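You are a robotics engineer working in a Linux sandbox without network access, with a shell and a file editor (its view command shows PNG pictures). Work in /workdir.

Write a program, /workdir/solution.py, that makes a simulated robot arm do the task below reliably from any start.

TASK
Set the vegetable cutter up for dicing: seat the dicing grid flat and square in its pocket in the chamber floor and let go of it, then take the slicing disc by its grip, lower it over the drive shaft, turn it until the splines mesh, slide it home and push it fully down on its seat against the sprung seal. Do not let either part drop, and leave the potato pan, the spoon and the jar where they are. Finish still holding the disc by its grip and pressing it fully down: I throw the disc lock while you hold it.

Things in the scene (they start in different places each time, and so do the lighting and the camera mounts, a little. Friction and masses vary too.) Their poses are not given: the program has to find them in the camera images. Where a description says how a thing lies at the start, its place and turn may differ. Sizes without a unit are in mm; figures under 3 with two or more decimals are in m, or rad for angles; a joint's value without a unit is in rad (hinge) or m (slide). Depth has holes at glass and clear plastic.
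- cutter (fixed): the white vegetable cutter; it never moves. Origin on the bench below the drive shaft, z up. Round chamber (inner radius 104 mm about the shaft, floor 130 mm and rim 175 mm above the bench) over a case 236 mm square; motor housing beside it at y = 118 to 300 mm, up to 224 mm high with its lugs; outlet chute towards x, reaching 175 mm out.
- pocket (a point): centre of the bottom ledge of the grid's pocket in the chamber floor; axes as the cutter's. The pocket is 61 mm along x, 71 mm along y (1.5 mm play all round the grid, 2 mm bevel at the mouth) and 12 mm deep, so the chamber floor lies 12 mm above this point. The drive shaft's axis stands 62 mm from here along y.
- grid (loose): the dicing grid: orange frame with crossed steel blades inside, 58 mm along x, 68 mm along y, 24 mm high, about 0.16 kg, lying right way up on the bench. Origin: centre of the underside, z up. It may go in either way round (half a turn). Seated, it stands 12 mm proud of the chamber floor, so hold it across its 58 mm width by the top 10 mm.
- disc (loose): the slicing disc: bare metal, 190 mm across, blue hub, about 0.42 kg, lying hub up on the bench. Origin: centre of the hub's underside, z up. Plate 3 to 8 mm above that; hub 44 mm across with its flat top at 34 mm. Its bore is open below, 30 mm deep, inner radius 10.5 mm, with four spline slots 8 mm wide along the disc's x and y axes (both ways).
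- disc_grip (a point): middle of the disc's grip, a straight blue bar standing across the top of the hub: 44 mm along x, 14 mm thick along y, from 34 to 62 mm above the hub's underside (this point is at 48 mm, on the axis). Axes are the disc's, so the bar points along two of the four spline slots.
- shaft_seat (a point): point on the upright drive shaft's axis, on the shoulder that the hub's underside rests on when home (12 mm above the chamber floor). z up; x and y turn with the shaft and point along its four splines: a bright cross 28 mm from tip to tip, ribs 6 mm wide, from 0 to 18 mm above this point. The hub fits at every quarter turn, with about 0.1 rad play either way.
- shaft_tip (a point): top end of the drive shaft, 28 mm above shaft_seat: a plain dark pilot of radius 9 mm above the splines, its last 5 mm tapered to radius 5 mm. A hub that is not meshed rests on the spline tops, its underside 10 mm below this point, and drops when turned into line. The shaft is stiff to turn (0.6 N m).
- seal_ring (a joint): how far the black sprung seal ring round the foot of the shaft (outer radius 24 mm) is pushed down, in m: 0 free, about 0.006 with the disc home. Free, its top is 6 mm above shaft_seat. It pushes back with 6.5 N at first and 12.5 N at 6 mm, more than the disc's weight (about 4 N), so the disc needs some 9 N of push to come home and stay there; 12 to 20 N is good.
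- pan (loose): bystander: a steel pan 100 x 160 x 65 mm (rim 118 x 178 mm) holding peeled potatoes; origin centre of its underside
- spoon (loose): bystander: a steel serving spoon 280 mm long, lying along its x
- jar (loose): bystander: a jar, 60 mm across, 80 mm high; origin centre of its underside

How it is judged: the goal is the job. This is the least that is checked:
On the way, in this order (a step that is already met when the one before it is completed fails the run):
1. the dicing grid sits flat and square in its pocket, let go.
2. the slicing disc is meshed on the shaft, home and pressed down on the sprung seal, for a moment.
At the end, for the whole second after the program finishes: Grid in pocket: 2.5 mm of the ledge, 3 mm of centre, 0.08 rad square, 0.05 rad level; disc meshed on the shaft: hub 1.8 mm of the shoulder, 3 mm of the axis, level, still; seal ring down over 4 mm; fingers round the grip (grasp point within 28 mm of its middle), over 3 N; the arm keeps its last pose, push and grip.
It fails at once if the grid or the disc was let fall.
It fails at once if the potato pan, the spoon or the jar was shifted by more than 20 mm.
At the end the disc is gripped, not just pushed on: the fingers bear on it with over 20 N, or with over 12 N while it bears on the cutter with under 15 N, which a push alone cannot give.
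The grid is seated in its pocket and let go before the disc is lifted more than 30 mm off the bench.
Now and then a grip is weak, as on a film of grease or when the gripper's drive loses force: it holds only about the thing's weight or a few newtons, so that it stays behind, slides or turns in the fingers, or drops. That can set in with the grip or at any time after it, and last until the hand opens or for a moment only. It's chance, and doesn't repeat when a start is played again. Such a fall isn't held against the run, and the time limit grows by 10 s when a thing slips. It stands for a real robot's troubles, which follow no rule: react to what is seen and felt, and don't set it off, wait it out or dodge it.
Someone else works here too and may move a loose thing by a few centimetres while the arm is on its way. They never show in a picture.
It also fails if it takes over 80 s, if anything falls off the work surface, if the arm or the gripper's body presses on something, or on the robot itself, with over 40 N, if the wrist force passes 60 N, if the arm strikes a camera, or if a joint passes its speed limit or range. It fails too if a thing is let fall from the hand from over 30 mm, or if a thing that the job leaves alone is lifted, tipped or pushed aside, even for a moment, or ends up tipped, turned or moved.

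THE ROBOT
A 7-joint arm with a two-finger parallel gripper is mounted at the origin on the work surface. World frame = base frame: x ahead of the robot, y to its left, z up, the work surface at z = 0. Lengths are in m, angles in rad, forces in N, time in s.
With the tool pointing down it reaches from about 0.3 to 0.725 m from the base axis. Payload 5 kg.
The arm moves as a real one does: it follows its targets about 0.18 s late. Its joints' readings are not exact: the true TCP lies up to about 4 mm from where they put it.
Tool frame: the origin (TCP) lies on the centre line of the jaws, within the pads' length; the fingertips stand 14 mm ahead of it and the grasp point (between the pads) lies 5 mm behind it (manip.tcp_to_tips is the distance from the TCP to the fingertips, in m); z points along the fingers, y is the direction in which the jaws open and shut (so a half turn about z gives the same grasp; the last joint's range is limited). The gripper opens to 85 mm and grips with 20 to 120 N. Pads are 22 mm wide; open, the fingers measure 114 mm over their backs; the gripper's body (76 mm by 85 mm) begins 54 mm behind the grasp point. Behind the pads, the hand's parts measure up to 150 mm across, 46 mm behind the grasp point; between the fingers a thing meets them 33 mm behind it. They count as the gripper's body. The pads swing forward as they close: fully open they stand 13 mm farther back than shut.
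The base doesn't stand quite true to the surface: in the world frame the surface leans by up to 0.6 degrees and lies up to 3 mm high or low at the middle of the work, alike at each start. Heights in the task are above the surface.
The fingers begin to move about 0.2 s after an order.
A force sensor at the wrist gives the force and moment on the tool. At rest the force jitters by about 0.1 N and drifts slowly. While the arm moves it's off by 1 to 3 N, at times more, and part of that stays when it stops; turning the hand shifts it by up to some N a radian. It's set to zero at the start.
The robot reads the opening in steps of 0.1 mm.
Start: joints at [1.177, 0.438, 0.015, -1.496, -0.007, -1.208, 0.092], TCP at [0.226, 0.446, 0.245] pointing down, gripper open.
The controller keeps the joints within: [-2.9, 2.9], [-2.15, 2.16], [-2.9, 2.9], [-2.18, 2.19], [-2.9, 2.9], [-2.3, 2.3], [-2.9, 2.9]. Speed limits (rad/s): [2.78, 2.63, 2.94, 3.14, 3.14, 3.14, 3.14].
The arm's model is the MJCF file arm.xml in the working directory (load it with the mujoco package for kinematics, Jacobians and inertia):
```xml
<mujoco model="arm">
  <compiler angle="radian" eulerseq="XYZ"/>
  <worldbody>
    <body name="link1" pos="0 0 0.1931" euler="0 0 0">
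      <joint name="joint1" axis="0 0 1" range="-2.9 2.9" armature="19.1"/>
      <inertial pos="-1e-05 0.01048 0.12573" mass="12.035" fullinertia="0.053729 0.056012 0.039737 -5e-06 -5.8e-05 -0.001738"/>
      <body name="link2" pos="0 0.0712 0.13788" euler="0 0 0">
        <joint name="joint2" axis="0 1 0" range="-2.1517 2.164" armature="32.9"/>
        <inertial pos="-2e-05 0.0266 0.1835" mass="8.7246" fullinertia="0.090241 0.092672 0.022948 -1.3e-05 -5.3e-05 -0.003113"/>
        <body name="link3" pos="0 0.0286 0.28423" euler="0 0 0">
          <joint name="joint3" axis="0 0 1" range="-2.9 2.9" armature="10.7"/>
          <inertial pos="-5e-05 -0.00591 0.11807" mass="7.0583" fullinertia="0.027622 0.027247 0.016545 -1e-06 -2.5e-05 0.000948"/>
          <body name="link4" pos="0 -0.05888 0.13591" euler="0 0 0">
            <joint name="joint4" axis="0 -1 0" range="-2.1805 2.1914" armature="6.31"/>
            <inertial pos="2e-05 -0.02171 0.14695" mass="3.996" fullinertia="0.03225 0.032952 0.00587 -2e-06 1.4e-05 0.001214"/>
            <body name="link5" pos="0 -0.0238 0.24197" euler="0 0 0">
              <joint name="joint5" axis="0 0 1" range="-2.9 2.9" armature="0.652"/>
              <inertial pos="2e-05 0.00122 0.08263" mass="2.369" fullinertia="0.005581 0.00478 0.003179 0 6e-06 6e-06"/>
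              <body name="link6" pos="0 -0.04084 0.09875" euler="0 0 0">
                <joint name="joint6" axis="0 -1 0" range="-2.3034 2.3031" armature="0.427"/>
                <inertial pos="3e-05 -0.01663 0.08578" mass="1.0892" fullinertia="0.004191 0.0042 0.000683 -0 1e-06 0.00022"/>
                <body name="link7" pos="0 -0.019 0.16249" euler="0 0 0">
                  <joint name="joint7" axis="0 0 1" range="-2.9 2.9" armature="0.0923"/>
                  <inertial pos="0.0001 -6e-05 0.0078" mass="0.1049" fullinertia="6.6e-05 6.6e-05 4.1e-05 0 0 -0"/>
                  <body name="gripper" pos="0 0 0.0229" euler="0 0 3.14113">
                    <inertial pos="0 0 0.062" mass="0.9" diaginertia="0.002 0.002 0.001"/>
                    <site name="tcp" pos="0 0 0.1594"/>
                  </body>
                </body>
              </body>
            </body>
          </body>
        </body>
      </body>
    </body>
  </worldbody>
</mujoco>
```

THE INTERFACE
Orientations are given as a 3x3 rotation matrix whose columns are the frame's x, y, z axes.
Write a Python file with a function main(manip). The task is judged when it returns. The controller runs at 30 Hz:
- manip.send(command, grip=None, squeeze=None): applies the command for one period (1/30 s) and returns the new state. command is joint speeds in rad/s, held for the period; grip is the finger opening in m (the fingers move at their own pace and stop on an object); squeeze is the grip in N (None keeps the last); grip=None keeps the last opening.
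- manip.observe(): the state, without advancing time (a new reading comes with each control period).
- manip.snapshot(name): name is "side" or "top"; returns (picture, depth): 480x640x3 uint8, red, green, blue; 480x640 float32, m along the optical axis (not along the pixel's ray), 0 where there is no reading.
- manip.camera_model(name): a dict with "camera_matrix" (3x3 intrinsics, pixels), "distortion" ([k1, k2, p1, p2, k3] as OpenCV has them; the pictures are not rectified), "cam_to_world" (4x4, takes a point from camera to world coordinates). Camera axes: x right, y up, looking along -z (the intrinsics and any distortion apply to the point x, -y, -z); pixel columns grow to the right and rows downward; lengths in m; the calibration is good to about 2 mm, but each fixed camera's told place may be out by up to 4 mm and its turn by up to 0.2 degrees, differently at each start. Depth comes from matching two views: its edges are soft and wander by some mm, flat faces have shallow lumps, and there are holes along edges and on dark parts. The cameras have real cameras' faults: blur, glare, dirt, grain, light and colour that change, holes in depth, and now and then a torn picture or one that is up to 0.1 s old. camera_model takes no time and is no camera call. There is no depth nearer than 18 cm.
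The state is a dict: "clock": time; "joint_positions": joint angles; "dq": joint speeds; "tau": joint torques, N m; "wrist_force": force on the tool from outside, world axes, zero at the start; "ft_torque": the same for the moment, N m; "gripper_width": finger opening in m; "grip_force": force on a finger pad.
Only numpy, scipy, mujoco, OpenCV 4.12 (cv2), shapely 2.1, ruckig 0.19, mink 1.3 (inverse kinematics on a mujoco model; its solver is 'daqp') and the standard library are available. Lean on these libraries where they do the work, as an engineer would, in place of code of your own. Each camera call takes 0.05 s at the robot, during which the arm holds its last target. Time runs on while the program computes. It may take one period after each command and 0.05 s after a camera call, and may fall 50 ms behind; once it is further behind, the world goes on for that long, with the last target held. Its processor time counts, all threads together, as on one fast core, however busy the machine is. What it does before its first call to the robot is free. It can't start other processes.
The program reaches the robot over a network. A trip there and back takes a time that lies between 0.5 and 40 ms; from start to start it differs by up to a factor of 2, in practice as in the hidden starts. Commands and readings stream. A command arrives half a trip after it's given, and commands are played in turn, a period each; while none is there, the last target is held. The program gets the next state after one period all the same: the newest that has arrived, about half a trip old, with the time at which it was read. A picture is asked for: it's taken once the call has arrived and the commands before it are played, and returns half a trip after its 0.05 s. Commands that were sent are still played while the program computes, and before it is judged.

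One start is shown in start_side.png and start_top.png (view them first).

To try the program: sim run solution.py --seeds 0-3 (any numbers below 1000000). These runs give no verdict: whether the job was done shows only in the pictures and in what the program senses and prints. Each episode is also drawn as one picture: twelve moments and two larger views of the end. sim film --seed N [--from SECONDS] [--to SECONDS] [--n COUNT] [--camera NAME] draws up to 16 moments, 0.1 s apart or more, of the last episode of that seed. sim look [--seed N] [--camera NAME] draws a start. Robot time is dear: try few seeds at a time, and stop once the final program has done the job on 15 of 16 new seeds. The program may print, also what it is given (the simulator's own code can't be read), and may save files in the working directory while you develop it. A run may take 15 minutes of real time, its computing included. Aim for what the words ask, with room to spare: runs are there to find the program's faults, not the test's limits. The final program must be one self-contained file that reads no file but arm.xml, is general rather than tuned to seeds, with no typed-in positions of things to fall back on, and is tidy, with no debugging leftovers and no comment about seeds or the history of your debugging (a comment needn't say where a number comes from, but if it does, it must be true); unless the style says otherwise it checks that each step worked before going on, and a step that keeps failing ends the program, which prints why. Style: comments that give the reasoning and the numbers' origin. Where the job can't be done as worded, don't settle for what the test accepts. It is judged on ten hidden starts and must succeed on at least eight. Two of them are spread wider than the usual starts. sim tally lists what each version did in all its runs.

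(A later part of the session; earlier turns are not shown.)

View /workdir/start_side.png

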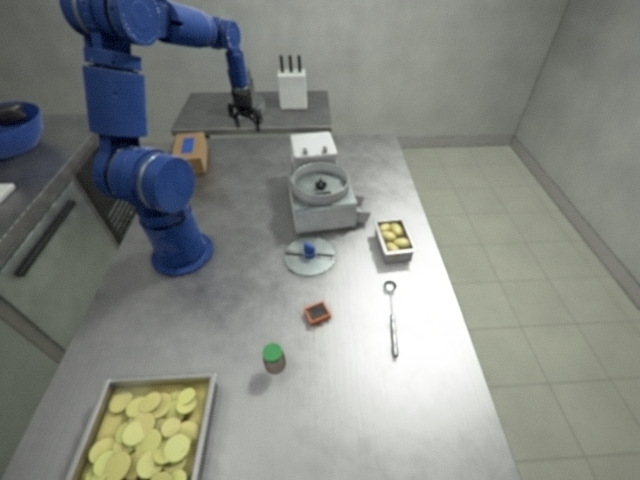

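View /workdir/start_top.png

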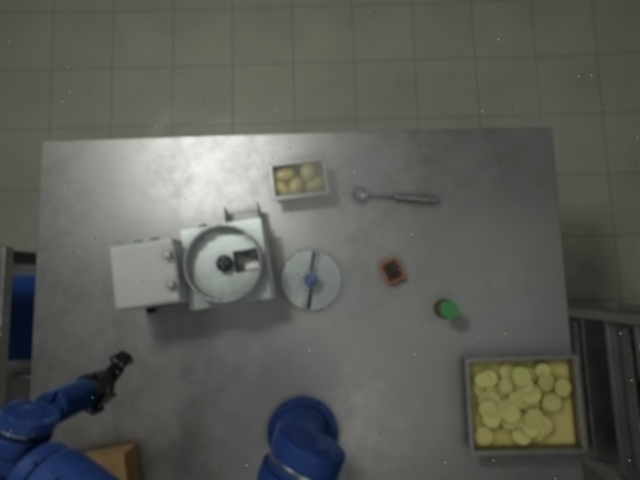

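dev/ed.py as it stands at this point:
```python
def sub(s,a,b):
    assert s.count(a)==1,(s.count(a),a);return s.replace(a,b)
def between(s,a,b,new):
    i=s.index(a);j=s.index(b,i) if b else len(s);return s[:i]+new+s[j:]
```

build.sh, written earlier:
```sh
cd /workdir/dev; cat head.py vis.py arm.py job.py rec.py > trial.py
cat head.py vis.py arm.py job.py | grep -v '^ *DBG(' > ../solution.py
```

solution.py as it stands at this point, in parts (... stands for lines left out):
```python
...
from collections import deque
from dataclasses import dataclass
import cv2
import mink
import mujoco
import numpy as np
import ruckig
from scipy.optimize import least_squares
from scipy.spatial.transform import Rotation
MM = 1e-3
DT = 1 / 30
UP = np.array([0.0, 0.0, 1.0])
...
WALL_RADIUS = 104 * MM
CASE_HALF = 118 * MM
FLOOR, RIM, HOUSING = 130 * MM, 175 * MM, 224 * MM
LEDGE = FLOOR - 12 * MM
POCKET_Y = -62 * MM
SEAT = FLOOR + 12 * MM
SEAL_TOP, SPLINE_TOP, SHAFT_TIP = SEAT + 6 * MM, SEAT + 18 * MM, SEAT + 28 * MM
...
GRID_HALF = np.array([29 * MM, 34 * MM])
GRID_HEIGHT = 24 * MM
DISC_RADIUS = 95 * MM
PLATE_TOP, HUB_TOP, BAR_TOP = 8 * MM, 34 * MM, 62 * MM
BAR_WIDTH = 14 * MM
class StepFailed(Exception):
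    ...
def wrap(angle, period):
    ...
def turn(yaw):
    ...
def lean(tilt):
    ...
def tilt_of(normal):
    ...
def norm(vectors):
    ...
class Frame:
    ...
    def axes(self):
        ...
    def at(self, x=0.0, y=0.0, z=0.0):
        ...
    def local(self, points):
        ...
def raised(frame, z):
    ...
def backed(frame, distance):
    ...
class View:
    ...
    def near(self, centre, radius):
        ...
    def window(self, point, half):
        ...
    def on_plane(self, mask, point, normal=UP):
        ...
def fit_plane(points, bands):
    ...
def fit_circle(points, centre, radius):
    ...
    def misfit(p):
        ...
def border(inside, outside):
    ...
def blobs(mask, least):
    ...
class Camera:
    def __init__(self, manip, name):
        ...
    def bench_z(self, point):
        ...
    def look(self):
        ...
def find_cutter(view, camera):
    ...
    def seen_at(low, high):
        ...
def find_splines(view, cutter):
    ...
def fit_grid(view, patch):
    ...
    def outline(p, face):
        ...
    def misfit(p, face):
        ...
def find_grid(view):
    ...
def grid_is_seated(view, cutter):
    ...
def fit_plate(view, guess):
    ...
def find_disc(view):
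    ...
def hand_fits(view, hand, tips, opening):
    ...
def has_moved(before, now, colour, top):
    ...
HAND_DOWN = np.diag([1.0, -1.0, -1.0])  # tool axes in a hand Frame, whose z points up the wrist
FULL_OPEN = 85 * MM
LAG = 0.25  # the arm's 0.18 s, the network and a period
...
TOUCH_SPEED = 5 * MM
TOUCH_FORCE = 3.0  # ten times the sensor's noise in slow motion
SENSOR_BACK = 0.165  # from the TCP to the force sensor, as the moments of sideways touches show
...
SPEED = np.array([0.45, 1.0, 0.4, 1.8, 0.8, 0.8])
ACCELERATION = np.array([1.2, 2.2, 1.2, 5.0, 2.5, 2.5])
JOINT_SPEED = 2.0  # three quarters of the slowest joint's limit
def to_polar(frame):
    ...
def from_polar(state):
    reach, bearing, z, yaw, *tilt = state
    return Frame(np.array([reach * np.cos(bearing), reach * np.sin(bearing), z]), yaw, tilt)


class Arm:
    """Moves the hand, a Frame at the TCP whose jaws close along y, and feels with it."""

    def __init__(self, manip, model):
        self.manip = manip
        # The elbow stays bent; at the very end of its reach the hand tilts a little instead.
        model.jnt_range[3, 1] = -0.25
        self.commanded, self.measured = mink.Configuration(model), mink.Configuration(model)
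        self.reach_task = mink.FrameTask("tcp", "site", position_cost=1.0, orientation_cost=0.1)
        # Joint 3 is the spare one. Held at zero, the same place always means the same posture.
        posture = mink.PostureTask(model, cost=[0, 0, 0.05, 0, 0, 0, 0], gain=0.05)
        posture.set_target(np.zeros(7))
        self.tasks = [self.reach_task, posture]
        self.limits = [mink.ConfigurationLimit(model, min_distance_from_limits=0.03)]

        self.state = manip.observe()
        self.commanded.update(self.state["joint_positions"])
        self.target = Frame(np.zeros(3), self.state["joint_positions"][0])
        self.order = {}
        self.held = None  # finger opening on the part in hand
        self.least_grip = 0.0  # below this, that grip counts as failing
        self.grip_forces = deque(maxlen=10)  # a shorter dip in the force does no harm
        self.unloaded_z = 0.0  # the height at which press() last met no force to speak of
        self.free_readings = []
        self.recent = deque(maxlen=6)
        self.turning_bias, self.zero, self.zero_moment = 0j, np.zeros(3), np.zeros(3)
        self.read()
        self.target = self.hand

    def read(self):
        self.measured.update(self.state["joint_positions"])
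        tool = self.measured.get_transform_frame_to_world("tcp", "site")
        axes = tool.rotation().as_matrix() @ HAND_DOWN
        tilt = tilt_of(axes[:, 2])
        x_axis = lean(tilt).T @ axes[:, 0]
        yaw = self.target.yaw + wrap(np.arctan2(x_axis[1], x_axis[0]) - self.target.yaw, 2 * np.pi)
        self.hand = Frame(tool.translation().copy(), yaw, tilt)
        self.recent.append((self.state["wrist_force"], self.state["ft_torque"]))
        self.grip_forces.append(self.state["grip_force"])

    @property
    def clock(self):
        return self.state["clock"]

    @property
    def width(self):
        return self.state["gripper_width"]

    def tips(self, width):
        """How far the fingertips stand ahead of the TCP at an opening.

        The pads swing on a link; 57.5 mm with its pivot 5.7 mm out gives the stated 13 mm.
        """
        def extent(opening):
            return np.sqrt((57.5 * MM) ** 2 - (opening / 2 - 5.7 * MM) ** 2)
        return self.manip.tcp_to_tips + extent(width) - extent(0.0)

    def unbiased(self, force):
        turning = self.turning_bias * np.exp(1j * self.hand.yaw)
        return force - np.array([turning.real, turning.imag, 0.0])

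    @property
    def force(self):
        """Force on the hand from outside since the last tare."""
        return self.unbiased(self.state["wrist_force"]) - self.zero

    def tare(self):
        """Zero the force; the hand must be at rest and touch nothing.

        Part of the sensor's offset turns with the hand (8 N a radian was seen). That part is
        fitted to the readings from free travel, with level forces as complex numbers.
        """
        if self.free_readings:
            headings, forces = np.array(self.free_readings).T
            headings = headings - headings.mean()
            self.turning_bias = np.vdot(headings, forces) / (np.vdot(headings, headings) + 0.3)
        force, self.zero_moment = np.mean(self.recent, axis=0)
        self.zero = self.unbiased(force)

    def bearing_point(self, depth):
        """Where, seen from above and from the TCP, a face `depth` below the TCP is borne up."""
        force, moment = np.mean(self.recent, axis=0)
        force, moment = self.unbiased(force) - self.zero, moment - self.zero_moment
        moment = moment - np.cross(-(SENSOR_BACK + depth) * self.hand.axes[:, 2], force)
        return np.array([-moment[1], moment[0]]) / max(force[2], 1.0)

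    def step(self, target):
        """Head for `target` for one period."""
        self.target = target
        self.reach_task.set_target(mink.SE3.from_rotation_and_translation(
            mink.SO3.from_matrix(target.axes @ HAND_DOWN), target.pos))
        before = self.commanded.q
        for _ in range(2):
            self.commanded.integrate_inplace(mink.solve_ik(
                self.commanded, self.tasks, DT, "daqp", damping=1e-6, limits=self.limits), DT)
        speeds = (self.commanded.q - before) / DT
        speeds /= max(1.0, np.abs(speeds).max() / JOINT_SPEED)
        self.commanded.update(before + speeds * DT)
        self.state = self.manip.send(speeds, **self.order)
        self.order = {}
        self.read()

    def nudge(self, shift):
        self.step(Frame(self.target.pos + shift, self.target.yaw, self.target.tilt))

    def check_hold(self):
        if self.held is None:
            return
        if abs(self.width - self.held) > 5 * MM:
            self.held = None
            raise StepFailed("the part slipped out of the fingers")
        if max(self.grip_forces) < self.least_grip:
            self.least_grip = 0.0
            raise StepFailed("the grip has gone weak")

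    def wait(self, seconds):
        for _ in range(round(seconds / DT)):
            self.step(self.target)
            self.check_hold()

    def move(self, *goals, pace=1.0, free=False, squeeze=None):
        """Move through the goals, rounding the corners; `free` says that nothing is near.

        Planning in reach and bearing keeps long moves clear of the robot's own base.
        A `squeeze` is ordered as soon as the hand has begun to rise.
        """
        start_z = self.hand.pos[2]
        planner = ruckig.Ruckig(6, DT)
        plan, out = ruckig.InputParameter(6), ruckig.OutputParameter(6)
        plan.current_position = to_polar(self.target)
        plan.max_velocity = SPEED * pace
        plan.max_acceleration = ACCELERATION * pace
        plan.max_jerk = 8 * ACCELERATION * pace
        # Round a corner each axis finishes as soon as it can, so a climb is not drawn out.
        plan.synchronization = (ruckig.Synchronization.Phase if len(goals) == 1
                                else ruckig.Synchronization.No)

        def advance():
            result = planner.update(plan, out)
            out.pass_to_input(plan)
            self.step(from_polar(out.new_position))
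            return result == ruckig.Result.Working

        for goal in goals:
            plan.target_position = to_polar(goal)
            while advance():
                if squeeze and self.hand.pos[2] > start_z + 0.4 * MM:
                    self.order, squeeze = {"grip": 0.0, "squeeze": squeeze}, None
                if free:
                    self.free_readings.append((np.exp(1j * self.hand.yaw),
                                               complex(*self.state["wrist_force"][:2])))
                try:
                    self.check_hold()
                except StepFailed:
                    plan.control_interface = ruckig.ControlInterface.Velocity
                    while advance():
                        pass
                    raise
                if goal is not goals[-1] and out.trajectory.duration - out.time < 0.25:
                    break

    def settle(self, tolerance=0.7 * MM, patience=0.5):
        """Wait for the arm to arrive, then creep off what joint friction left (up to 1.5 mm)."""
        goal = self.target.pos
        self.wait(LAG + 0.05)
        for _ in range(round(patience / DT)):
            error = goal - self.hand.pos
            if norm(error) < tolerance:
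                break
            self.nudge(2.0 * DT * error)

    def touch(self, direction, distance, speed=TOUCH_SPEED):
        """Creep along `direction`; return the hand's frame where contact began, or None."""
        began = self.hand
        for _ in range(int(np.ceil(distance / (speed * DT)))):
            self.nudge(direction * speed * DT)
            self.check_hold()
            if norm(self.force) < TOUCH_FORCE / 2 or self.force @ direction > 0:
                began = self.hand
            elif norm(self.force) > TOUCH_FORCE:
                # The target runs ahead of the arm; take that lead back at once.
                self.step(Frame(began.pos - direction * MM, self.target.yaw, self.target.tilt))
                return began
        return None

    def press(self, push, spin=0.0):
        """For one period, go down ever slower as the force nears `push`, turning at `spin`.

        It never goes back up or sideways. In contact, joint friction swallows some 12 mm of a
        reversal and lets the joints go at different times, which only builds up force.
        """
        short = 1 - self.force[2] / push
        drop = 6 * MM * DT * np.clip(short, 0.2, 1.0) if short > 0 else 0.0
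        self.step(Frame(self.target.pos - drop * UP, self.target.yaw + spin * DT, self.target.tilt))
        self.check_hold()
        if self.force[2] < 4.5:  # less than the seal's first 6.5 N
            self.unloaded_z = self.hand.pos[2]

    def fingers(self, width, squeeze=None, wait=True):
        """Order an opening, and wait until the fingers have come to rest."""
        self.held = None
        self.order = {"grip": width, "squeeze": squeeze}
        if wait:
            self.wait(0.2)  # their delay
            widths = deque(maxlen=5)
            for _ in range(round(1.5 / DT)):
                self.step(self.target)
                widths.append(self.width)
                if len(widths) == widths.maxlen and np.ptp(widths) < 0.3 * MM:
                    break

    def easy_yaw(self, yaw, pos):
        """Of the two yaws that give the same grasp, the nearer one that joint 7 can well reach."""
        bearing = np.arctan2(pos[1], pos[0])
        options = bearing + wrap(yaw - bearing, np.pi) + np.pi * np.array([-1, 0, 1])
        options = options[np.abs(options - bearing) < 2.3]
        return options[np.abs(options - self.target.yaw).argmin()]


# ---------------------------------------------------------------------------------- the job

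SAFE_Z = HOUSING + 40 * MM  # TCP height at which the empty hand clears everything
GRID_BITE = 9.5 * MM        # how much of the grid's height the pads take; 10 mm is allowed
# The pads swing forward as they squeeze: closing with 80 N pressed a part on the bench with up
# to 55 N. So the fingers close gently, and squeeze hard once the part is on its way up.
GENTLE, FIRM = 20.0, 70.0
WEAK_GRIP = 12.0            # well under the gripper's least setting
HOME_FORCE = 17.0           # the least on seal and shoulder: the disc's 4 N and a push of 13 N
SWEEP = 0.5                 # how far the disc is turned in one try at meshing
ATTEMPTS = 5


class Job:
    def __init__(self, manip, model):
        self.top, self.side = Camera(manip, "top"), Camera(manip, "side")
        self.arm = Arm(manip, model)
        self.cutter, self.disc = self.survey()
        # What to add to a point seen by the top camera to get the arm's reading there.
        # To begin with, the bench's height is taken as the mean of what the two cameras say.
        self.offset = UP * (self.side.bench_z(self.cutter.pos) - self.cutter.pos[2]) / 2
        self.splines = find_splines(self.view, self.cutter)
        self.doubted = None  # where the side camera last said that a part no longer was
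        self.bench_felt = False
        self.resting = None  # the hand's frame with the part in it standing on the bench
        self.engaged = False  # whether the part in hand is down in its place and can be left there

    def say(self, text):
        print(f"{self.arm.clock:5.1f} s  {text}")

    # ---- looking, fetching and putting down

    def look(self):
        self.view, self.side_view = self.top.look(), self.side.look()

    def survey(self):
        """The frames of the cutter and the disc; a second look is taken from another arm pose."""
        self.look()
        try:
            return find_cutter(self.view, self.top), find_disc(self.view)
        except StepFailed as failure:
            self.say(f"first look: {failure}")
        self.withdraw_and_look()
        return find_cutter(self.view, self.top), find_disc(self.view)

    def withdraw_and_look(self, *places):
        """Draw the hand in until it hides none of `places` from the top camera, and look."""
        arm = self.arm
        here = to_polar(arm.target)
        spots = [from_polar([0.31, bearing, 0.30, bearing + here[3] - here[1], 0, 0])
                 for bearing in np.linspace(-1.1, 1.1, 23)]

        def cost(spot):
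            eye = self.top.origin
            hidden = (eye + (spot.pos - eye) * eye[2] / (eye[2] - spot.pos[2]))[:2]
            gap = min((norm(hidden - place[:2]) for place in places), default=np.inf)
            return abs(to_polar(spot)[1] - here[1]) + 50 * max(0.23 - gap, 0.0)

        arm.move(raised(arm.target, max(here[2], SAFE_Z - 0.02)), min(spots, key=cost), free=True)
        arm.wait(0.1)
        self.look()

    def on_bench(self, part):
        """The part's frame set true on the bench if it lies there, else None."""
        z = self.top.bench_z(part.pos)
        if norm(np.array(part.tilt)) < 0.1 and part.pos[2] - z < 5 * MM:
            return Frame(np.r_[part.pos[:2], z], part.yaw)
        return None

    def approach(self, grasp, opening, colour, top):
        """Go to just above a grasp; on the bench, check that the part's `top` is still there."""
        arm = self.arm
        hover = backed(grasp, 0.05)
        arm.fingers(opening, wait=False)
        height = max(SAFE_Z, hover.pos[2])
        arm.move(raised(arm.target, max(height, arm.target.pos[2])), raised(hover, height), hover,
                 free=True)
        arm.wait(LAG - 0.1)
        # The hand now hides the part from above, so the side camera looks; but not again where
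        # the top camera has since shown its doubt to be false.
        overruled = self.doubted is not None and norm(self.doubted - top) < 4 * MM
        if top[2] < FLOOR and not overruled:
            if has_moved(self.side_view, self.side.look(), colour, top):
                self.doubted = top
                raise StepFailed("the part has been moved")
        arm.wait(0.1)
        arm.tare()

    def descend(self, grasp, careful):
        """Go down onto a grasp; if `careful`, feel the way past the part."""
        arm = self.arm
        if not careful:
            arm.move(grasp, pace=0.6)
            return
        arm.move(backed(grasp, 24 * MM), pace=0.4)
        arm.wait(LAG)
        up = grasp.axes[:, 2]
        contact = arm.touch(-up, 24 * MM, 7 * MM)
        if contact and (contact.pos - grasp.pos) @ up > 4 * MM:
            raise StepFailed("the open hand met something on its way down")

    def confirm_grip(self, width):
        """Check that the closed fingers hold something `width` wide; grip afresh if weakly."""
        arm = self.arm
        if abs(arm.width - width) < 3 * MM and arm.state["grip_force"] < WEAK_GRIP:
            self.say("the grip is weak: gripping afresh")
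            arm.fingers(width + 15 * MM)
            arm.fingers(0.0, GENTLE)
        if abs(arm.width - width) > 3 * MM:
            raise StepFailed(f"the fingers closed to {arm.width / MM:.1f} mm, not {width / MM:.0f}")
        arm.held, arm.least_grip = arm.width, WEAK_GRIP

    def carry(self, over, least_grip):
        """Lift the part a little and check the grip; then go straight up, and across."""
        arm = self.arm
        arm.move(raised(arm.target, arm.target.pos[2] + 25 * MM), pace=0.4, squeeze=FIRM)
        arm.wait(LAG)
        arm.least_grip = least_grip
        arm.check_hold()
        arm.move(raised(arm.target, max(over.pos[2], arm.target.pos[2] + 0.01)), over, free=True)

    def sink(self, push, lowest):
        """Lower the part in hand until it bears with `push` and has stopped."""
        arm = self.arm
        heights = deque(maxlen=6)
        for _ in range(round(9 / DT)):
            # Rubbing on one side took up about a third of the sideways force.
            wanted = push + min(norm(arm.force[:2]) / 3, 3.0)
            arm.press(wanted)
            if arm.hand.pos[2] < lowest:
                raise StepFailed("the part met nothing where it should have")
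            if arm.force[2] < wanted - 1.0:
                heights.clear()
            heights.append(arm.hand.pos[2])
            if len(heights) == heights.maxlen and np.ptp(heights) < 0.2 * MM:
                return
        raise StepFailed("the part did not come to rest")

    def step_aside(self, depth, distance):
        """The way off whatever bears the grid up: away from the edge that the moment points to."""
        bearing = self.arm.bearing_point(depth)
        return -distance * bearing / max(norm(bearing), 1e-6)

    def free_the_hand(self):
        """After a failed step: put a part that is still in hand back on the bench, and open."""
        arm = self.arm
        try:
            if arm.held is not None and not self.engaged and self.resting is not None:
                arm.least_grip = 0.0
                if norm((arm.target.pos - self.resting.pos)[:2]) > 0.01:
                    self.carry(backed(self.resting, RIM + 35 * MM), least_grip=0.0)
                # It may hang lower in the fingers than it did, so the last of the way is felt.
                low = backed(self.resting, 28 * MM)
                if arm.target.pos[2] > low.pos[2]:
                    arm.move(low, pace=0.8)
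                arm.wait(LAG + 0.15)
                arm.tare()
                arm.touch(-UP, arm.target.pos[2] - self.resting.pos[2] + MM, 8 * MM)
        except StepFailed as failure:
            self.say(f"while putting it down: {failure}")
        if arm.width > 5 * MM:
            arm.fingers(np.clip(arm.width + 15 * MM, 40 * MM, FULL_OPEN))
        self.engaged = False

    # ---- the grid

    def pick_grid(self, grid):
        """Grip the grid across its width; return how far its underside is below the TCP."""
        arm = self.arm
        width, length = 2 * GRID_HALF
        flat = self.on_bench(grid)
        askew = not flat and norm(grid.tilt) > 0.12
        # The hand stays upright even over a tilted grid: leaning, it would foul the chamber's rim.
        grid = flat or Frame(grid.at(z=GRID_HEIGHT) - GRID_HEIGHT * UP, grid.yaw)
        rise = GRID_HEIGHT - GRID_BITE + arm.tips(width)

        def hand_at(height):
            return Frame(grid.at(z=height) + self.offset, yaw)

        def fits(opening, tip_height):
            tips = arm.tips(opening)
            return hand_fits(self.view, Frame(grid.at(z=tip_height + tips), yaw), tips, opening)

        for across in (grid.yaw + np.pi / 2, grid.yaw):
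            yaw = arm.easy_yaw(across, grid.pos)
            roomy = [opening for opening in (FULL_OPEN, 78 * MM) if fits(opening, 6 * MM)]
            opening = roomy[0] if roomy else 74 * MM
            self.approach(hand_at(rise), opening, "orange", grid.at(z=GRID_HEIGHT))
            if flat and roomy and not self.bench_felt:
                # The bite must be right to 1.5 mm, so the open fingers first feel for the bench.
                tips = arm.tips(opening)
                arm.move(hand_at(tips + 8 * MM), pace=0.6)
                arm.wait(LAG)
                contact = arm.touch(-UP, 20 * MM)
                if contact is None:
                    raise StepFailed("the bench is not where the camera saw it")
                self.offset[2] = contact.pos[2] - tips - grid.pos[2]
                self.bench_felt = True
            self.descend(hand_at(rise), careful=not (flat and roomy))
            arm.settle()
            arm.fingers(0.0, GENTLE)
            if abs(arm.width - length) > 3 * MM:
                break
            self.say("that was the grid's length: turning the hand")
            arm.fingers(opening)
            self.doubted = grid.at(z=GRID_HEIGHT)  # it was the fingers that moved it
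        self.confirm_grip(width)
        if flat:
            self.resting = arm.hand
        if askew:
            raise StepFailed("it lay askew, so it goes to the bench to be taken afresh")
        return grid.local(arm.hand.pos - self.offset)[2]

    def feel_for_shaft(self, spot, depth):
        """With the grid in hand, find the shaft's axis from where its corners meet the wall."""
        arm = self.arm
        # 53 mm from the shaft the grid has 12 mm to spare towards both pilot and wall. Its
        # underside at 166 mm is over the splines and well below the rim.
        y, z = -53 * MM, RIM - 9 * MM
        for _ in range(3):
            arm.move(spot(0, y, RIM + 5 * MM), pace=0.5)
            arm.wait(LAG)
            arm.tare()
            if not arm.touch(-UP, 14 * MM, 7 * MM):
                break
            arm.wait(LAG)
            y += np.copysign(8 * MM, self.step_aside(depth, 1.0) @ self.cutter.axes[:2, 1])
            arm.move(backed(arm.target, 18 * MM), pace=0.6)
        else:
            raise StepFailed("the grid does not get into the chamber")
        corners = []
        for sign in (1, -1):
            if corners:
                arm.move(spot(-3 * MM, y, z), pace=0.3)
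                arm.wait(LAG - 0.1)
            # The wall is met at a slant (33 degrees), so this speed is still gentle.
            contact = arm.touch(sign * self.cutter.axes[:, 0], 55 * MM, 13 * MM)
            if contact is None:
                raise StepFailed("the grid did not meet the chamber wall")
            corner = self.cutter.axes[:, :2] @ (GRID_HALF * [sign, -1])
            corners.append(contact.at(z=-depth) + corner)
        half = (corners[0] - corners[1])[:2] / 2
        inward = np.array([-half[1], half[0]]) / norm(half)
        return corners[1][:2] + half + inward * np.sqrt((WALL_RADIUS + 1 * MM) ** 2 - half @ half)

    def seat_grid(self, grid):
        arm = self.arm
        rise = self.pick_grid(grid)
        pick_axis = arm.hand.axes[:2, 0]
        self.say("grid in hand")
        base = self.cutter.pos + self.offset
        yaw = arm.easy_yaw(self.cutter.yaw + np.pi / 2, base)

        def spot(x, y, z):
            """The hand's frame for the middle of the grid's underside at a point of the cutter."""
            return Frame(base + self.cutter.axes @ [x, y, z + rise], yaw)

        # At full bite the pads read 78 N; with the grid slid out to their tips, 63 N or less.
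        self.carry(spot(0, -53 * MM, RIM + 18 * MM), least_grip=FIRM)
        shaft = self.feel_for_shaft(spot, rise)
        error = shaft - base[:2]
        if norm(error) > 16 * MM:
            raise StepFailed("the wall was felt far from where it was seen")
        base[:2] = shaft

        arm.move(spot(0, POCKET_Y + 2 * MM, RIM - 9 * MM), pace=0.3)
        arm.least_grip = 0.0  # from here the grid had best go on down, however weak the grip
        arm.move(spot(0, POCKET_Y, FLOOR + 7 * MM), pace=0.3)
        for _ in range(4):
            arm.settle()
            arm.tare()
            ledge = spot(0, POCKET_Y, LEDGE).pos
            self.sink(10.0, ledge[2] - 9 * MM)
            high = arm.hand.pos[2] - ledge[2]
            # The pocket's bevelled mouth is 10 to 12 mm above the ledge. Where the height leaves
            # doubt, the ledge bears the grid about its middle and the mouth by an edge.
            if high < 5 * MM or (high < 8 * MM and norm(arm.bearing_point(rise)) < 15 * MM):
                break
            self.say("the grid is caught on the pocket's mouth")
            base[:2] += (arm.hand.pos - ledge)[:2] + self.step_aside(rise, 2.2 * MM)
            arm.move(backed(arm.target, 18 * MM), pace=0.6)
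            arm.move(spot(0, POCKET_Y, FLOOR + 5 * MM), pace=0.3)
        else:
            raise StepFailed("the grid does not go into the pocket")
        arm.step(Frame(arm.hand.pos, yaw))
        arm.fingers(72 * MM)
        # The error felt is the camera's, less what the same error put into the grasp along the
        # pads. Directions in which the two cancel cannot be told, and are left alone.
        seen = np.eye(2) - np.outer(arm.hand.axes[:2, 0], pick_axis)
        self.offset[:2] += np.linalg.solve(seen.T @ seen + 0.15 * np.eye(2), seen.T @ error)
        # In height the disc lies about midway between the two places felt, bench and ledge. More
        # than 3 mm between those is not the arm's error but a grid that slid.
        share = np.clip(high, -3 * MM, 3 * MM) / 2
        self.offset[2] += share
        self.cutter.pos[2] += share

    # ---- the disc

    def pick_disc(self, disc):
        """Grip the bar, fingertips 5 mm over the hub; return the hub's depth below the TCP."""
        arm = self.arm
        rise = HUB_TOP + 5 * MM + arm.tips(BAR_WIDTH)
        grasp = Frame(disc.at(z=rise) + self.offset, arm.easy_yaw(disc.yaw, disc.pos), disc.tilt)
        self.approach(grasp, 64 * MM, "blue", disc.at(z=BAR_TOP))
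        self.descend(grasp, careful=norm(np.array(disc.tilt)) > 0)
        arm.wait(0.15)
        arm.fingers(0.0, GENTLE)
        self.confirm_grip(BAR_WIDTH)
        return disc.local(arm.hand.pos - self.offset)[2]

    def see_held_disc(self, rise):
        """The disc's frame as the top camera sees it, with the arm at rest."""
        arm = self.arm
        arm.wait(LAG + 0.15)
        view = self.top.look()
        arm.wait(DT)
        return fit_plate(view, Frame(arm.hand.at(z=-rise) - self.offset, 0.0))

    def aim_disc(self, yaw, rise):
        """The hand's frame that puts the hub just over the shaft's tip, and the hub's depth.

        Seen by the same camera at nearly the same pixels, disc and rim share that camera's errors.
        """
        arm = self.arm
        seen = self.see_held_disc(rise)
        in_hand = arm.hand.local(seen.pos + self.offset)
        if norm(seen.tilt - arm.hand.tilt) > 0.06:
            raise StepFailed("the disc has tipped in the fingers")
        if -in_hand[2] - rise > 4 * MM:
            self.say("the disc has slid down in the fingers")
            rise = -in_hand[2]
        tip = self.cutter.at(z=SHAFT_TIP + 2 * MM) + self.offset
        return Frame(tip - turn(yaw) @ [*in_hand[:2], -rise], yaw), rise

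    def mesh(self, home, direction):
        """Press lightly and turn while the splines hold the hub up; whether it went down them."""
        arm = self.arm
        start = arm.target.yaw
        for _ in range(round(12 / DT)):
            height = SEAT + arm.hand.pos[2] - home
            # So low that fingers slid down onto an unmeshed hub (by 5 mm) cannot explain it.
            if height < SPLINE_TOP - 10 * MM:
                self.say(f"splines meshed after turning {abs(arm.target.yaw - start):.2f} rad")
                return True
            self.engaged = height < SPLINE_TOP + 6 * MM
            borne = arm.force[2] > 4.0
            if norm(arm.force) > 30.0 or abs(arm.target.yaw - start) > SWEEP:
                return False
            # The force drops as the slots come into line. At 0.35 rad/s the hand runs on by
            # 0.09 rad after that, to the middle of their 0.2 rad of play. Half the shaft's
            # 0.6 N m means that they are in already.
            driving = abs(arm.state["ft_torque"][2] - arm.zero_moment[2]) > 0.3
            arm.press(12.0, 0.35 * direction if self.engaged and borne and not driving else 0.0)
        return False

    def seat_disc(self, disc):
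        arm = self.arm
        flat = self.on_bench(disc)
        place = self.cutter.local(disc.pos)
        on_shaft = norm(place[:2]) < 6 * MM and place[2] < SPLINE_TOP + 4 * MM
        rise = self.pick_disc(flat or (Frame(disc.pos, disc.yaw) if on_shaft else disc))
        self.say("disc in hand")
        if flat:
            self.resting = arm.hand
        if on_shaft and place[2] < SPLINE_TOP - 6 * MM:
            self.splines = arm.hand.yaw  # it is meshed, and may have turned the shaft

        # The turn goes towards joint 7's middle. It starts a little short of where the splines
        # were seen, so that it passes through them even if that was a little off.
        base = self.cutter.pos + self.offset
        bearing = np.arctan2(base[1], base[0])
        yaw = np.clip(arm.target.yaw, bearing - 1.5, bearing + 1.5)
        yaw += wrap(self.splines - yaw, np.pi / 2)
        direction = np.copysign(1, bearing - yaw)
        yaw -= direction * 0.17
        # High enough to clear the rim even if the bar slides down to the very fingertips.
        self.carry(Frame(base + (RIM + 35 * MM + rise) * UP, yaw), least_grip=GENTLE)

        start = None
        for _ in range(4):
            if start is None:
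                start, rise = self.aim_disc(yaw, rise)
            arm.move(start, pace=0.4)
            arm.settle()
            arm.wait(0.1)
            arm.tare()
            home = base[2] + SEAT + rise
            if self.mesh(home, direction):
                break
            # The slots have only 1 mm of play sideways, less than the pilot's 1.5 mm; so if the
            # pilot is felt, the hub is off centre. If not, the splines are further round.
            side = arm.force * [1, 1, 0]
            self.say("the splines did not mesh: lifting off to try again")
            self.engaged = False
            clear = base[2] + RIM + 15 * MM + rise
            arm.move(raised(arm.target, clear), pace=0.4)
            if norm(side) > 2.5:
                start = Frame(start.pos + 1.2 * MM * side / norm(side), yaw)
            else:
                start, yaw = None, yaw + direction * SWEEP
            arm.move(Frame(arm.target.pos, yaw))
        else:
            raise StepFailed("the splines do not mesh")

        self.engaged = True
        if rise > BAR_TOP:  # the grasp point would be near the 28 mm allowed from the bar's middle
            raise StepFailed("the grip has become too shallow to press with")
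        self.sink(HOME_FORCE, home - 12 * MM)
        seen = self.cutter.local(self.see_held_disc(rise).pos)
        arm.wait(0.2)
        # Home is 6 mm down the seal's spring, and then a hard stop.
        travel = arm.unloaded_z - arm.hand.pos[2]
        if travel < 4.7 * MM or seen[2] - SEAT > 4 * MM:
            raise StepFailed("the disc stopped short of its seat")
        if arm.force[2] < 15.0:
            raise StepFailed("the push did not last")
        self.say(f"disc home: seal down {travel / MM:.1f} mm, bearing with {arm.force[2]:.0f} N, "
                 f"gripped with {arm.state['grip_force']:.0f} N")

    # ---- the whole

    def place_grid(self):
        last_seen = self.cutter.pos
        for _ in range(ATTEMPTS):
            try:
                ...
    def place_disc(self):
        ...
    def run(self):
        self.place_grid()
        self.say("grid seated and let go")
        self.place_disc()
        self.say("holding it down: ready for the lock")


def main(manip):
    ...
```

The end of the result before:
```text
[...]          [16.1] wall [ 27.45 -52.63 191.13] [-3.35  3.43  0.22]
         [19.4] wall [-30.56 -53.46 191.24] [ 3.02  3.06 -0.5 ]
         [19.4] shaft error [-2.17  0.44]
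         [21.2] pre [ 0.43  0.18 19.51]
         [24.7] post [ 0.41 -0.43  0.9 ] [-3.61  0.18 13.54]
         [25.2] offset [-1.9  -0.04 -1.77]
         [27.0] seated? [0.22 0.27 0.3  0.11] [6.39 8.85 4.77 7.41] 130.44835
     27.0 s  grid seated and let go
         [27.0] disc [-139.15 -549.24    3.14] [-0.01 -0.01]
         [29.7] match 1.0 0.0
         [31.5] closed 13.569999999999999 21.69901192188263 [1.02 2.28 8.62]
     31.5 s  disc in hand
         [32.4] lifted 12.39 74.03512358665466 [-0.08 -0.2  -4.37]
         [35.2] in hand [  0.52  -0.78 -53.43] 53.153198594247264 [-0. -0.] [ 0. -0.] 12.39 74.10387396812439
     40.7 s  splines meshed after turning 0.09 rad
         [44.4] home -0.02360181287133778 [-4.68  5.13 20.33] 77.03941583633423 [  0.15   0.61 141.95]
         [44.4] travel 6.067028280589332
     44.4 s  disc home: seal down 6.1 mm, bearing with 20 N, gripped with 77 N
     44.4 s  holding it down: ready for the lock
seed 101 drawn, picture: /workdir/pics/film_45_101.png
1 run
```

```bash
cd /workdir/dev && cat > /tmp/p.py <<'EOF'
import pickle,glob,numpy as np,os
np.set_printoptions(suppress=True,precision=1,linewidth=220)
for f in sorted(glob.glob('/workdir/data/r_*.pkl'),key=os.path.getmtime):
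    S=[]
    with open(f,'rb') as h:
        try:
            while True:
                k,v=pickle.load(h)
                if k=='s':S.append(v)
        except Exception: pass
    if not S or S[-1]['gripper_width']>0.016 or S[-1]['F'][2]<12: continue
    S=S[-300:]
    z=np.array([s['hand'][2] for s in S]);F=np.array([s['F'] for s in S]);t=np.array([s['clock'] for s in S])
    h=(z-z[-1])*1e3
    row=[]
    for a in [12,10,8,7,6.5,5.7,5.3,5,4.5,4,3,2,1,0.3]:
        i=np.where(h>=a)[0]
        row.append(F[i[-1],2] if len(i) else np.nan)
    un=np.where(F[:,2]<4.5)[0][-1]
    print(f[-9:-4],np.array(row),'end',F[-1],'travel %.1f'%h[un])
EOF
python /tmp/p.py
```

```text
62a50 [ 0.  -0.  -0.1 -0.  -0.   6.4  7.   7.   7.7  8.   8.9  9.9 11.1 11.7] end [ 0.2 -2.2 14.2] travel 6.0
3332f [ 0.6 -0.   0.2  0.1  0.3  6.9  6.9  7.5  7.5  8.4  9.4 10.3 11.3 14.7] end [-5.4  4.6 20.1] travel 6.0
868a6 [ 0.7  0.6  0.3  0.8  0.8  6.9  7.3  7.9  8.2  8.6 10.  10.7 11.8 19.2] end [-2.3  3.3 21.9] travel 6.2
2362d [ 0.6  0.7  0.5  0.6  0.5  7.   7.3  7.5  8.   8.5  9.7 10.7 11.7 16.9] end [-7.4  9.  23.1] travel 6.0
39486 [ 0.  -0.1  0.4  0.8  0.9  7.4  7.8  7.9  8.4  9.2 10.1 11.2 12.2 22. ] end [-5.   6.8 23.4] travel 6.1
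7cd50 [-0.1  0.2  0.2 -0.2 -0.1  6.2  7.   7.2  7.6  8.   8.8 10.  11.2 15.2] end [-4.5  3.3 20.7] travel 6.2
59c31 [ 0.5  0.   0.2  0.1  0.2  5.2  6.8  7.   7.6  8.3  9.1 10.2 11.2 14.6] end [-6.8  8.4 19. ] travel 5.9
4b2fc [ 1.8  2.1  2.4  2.2  2.1  5.3  8.6  9.7 11.3 11.9 13.5 14.5 15.7 16.6] end [-1.6 12.  18.7] travel 5.9
ded43 [ 1.   0.8  1.3  1.4  1.7  7.8  8.2  8.5  8.8  9.5 10.5 11.7 12.8 13.5] end [-2.3 -0.1 20.4] travel 6.1
d2fb2 [ 0.7  0.8  0.6  0.8  0.9  7.5  8.   8.2  8.7  9.2 10.2 11.1 12.3 18.9] end [-5.3 13.3 23.6] travel 6.1
a0d01 [ 0.6  0.8  0.1  0.2  0.9  6.6  6.9  7.2  7.8  8.3  9.3 10.2 11.1 17.2] end [-4.7 10.1 24.1] travel 6.1
cb219 [ 1.9  2.5  2.6  2.4  2.7  9.5  9.8 10.2 11.  11.7 12.5 13.9 14.8 15.5] end [  1.5 -12.9  24.9] travel 6.3
d5a9a [ 0.7  0.9  0.8  0.8  0.6  7.   7.6  7.7  8.4  8.7  9.7 10.9 11.8 13.7] end [-4.5  3.7 21.9] travel 6.1
ce4da [ 2.3  2.4  2.6  2.   2.   8.6  9.   9.5 10.3 10.5 11.7 12.7 14.  14.6] end [-5.4  6.7 22.6] travel 6.1
2cf31 [ 1.5  0.2  0.3  0.2  0.   6.6  7.1  7.3  8.   8.5  9.5 10.5 11.6 15. ] end [-4.7  5.1 20.3] travel 6.1
```

```bash
cd /workdir/dev && cat > /tmp/e.py <<'EOF'
import sys; sys.path.insert(0,'/workdir/dev')
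from ed import *
s=open('job.py').read()
s=between(s,'''        self.sink(HOME_FORCE, home - 12 * MM)
''','''    # ---- the whole''','''        self.press_home(home, rise)

    def press_home(self, home, rise):
        """Push the meshed disc down until force, travel and camera all say that it is home."""
        arm = self.arm
        # If the bar slides up between the fingers the seal lifts the disc; pressing on cures that.
        for _ in range(3):
            self.sink(HOME_FORCE, home - 12 * MM)
            high = self.cutter.local(self.see_held_disc(rise).pos)[2] - SEAT
            arm.wait(0.2)
            travel = arm.unloaded_z - arm.hand.pos[2]
            self.say(f"pressed {travel / MM:.1f} mm against the seal, seen {high / MM:+.1f} mm "
                     f"from its seat, bearing with {arm.force[2]:.0f} N, "
                     f"gripped with {arm.state['grip_force']:.0f} N")
            # Home is 6 mm down the seal's spring, where it pushes back with 12.5 N.
            if travel > 4.7 * MM and high < 4 * MM and arm.force[2] > 15.0:
                return
        raise StepFailed("the disc stops short of its seat")

''')
s=sub(s,'"holding it down: ready for the lock"','"disc home and held down: ready for the lock"')
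open('job.py','w').write(s)
EOF
python /tmp/e.py && sh build.sh && cd .. && awk 'length>100{print FILENAME": "FNR": "length}' solution.py; python -c "import solution" && time sim run solution.py --seeds 104-107
```

```text
seed 104: ran (52.11 s, 1.07 s of it while the program computed)
  peaks (forces smoothed over 0.04 s; joint_speed as a share of its limit): {'wrist_N': 18.39, 'joint_speed': 0.62}
  printed:
     10.1 s  grid in hand
     29.8 s  grid seated and let go
     33.9 s  disc in hand
     42.9 s  splines meshed after turning 0.16 rad
     50.8 s  pressed 11.5 mm against the seal, seen -0.2 mm from its seat, bearing with 21 N, gripped with 94 N
     50.8 s  disc home and held down: ready for the lock
seed 105: ran (55.97 s, 0.66 s of it while the program computed)
  peaks (forces smoothed over 0.04 s; joint_speed as a share of its limit): {'wrist_N': 19.96, 'joint_speed': 0.6}; upsets: ['grid was moved 29 mm at 3.8 s']
  printed:
      4.3 s  grid: the part has been moved
     13.4 s  grid in hand
     31.0 s  the grid is caught on the pocket's mouth
     38.0 s  grid seated and let go
     42.1 s  disc in hand
     51.0 s  splines meshed after turning 0.07 rad
     54.7 s  pressed 6.2 mm against the seal, seen +0.2 mm from its seat, bearing with 22 N, gripped with 77 N
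     54.7 s  disc home and held down: ready for the lock
seed 106: ran (47.36 s, 0.92 s of it while the program computed)
  peaks (forces smoothed over 0.04 s; joint_speed as a share of its limit): {'wrist_N': 30.78, 'joint_speed': 0.63}
  printed:
      9.2 s  grid in hand
     29.2 s  grid seated and let go
     33.6 s  disc in hand
     42.5 s  splines meshed after turning 0.07 rad
     46.0 s  pressed 6.1 mm against the seal, seen -0.0 mm from its seat, bearing with 21 N, gripped with 77 N
     46.0 s  disc home and held down: ready for the lock
seed 107: ran (46.38 s, 0.92 s of it while the program computed)
  peaks (forces smoothed over 0.04 s; joint_speed as a share of its limit): {'wrist_N': 27.77, 'joint_speed': 0.43}
  printed:
      9.5 s  grid in hand
     25.4 s  grid seated and let go
     29.6 s  disc in hand
     39.6 s  splines meshed after turning 0.23 rad
     45.1 s  pressed 7.6 mm against the seal, seen -0.7 mm from its seat, bearing with 22 N, gripped with 77 N
     45.1 s  disc home and held down: ready for the lock
seed 104 drawn, picture: /workdir/pics/film_49_104.png
seed 105 drawn, picture: /workdir/pics/film_49_105.png
seed 106 drawn, picture: /workdir/pics/film_49_106.png
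seed 107 drawn, picture: /workdir/pics/film_49_107.png
4 run

real	2m1.564s
user	0m0.040s
sys	0m0.008s
```

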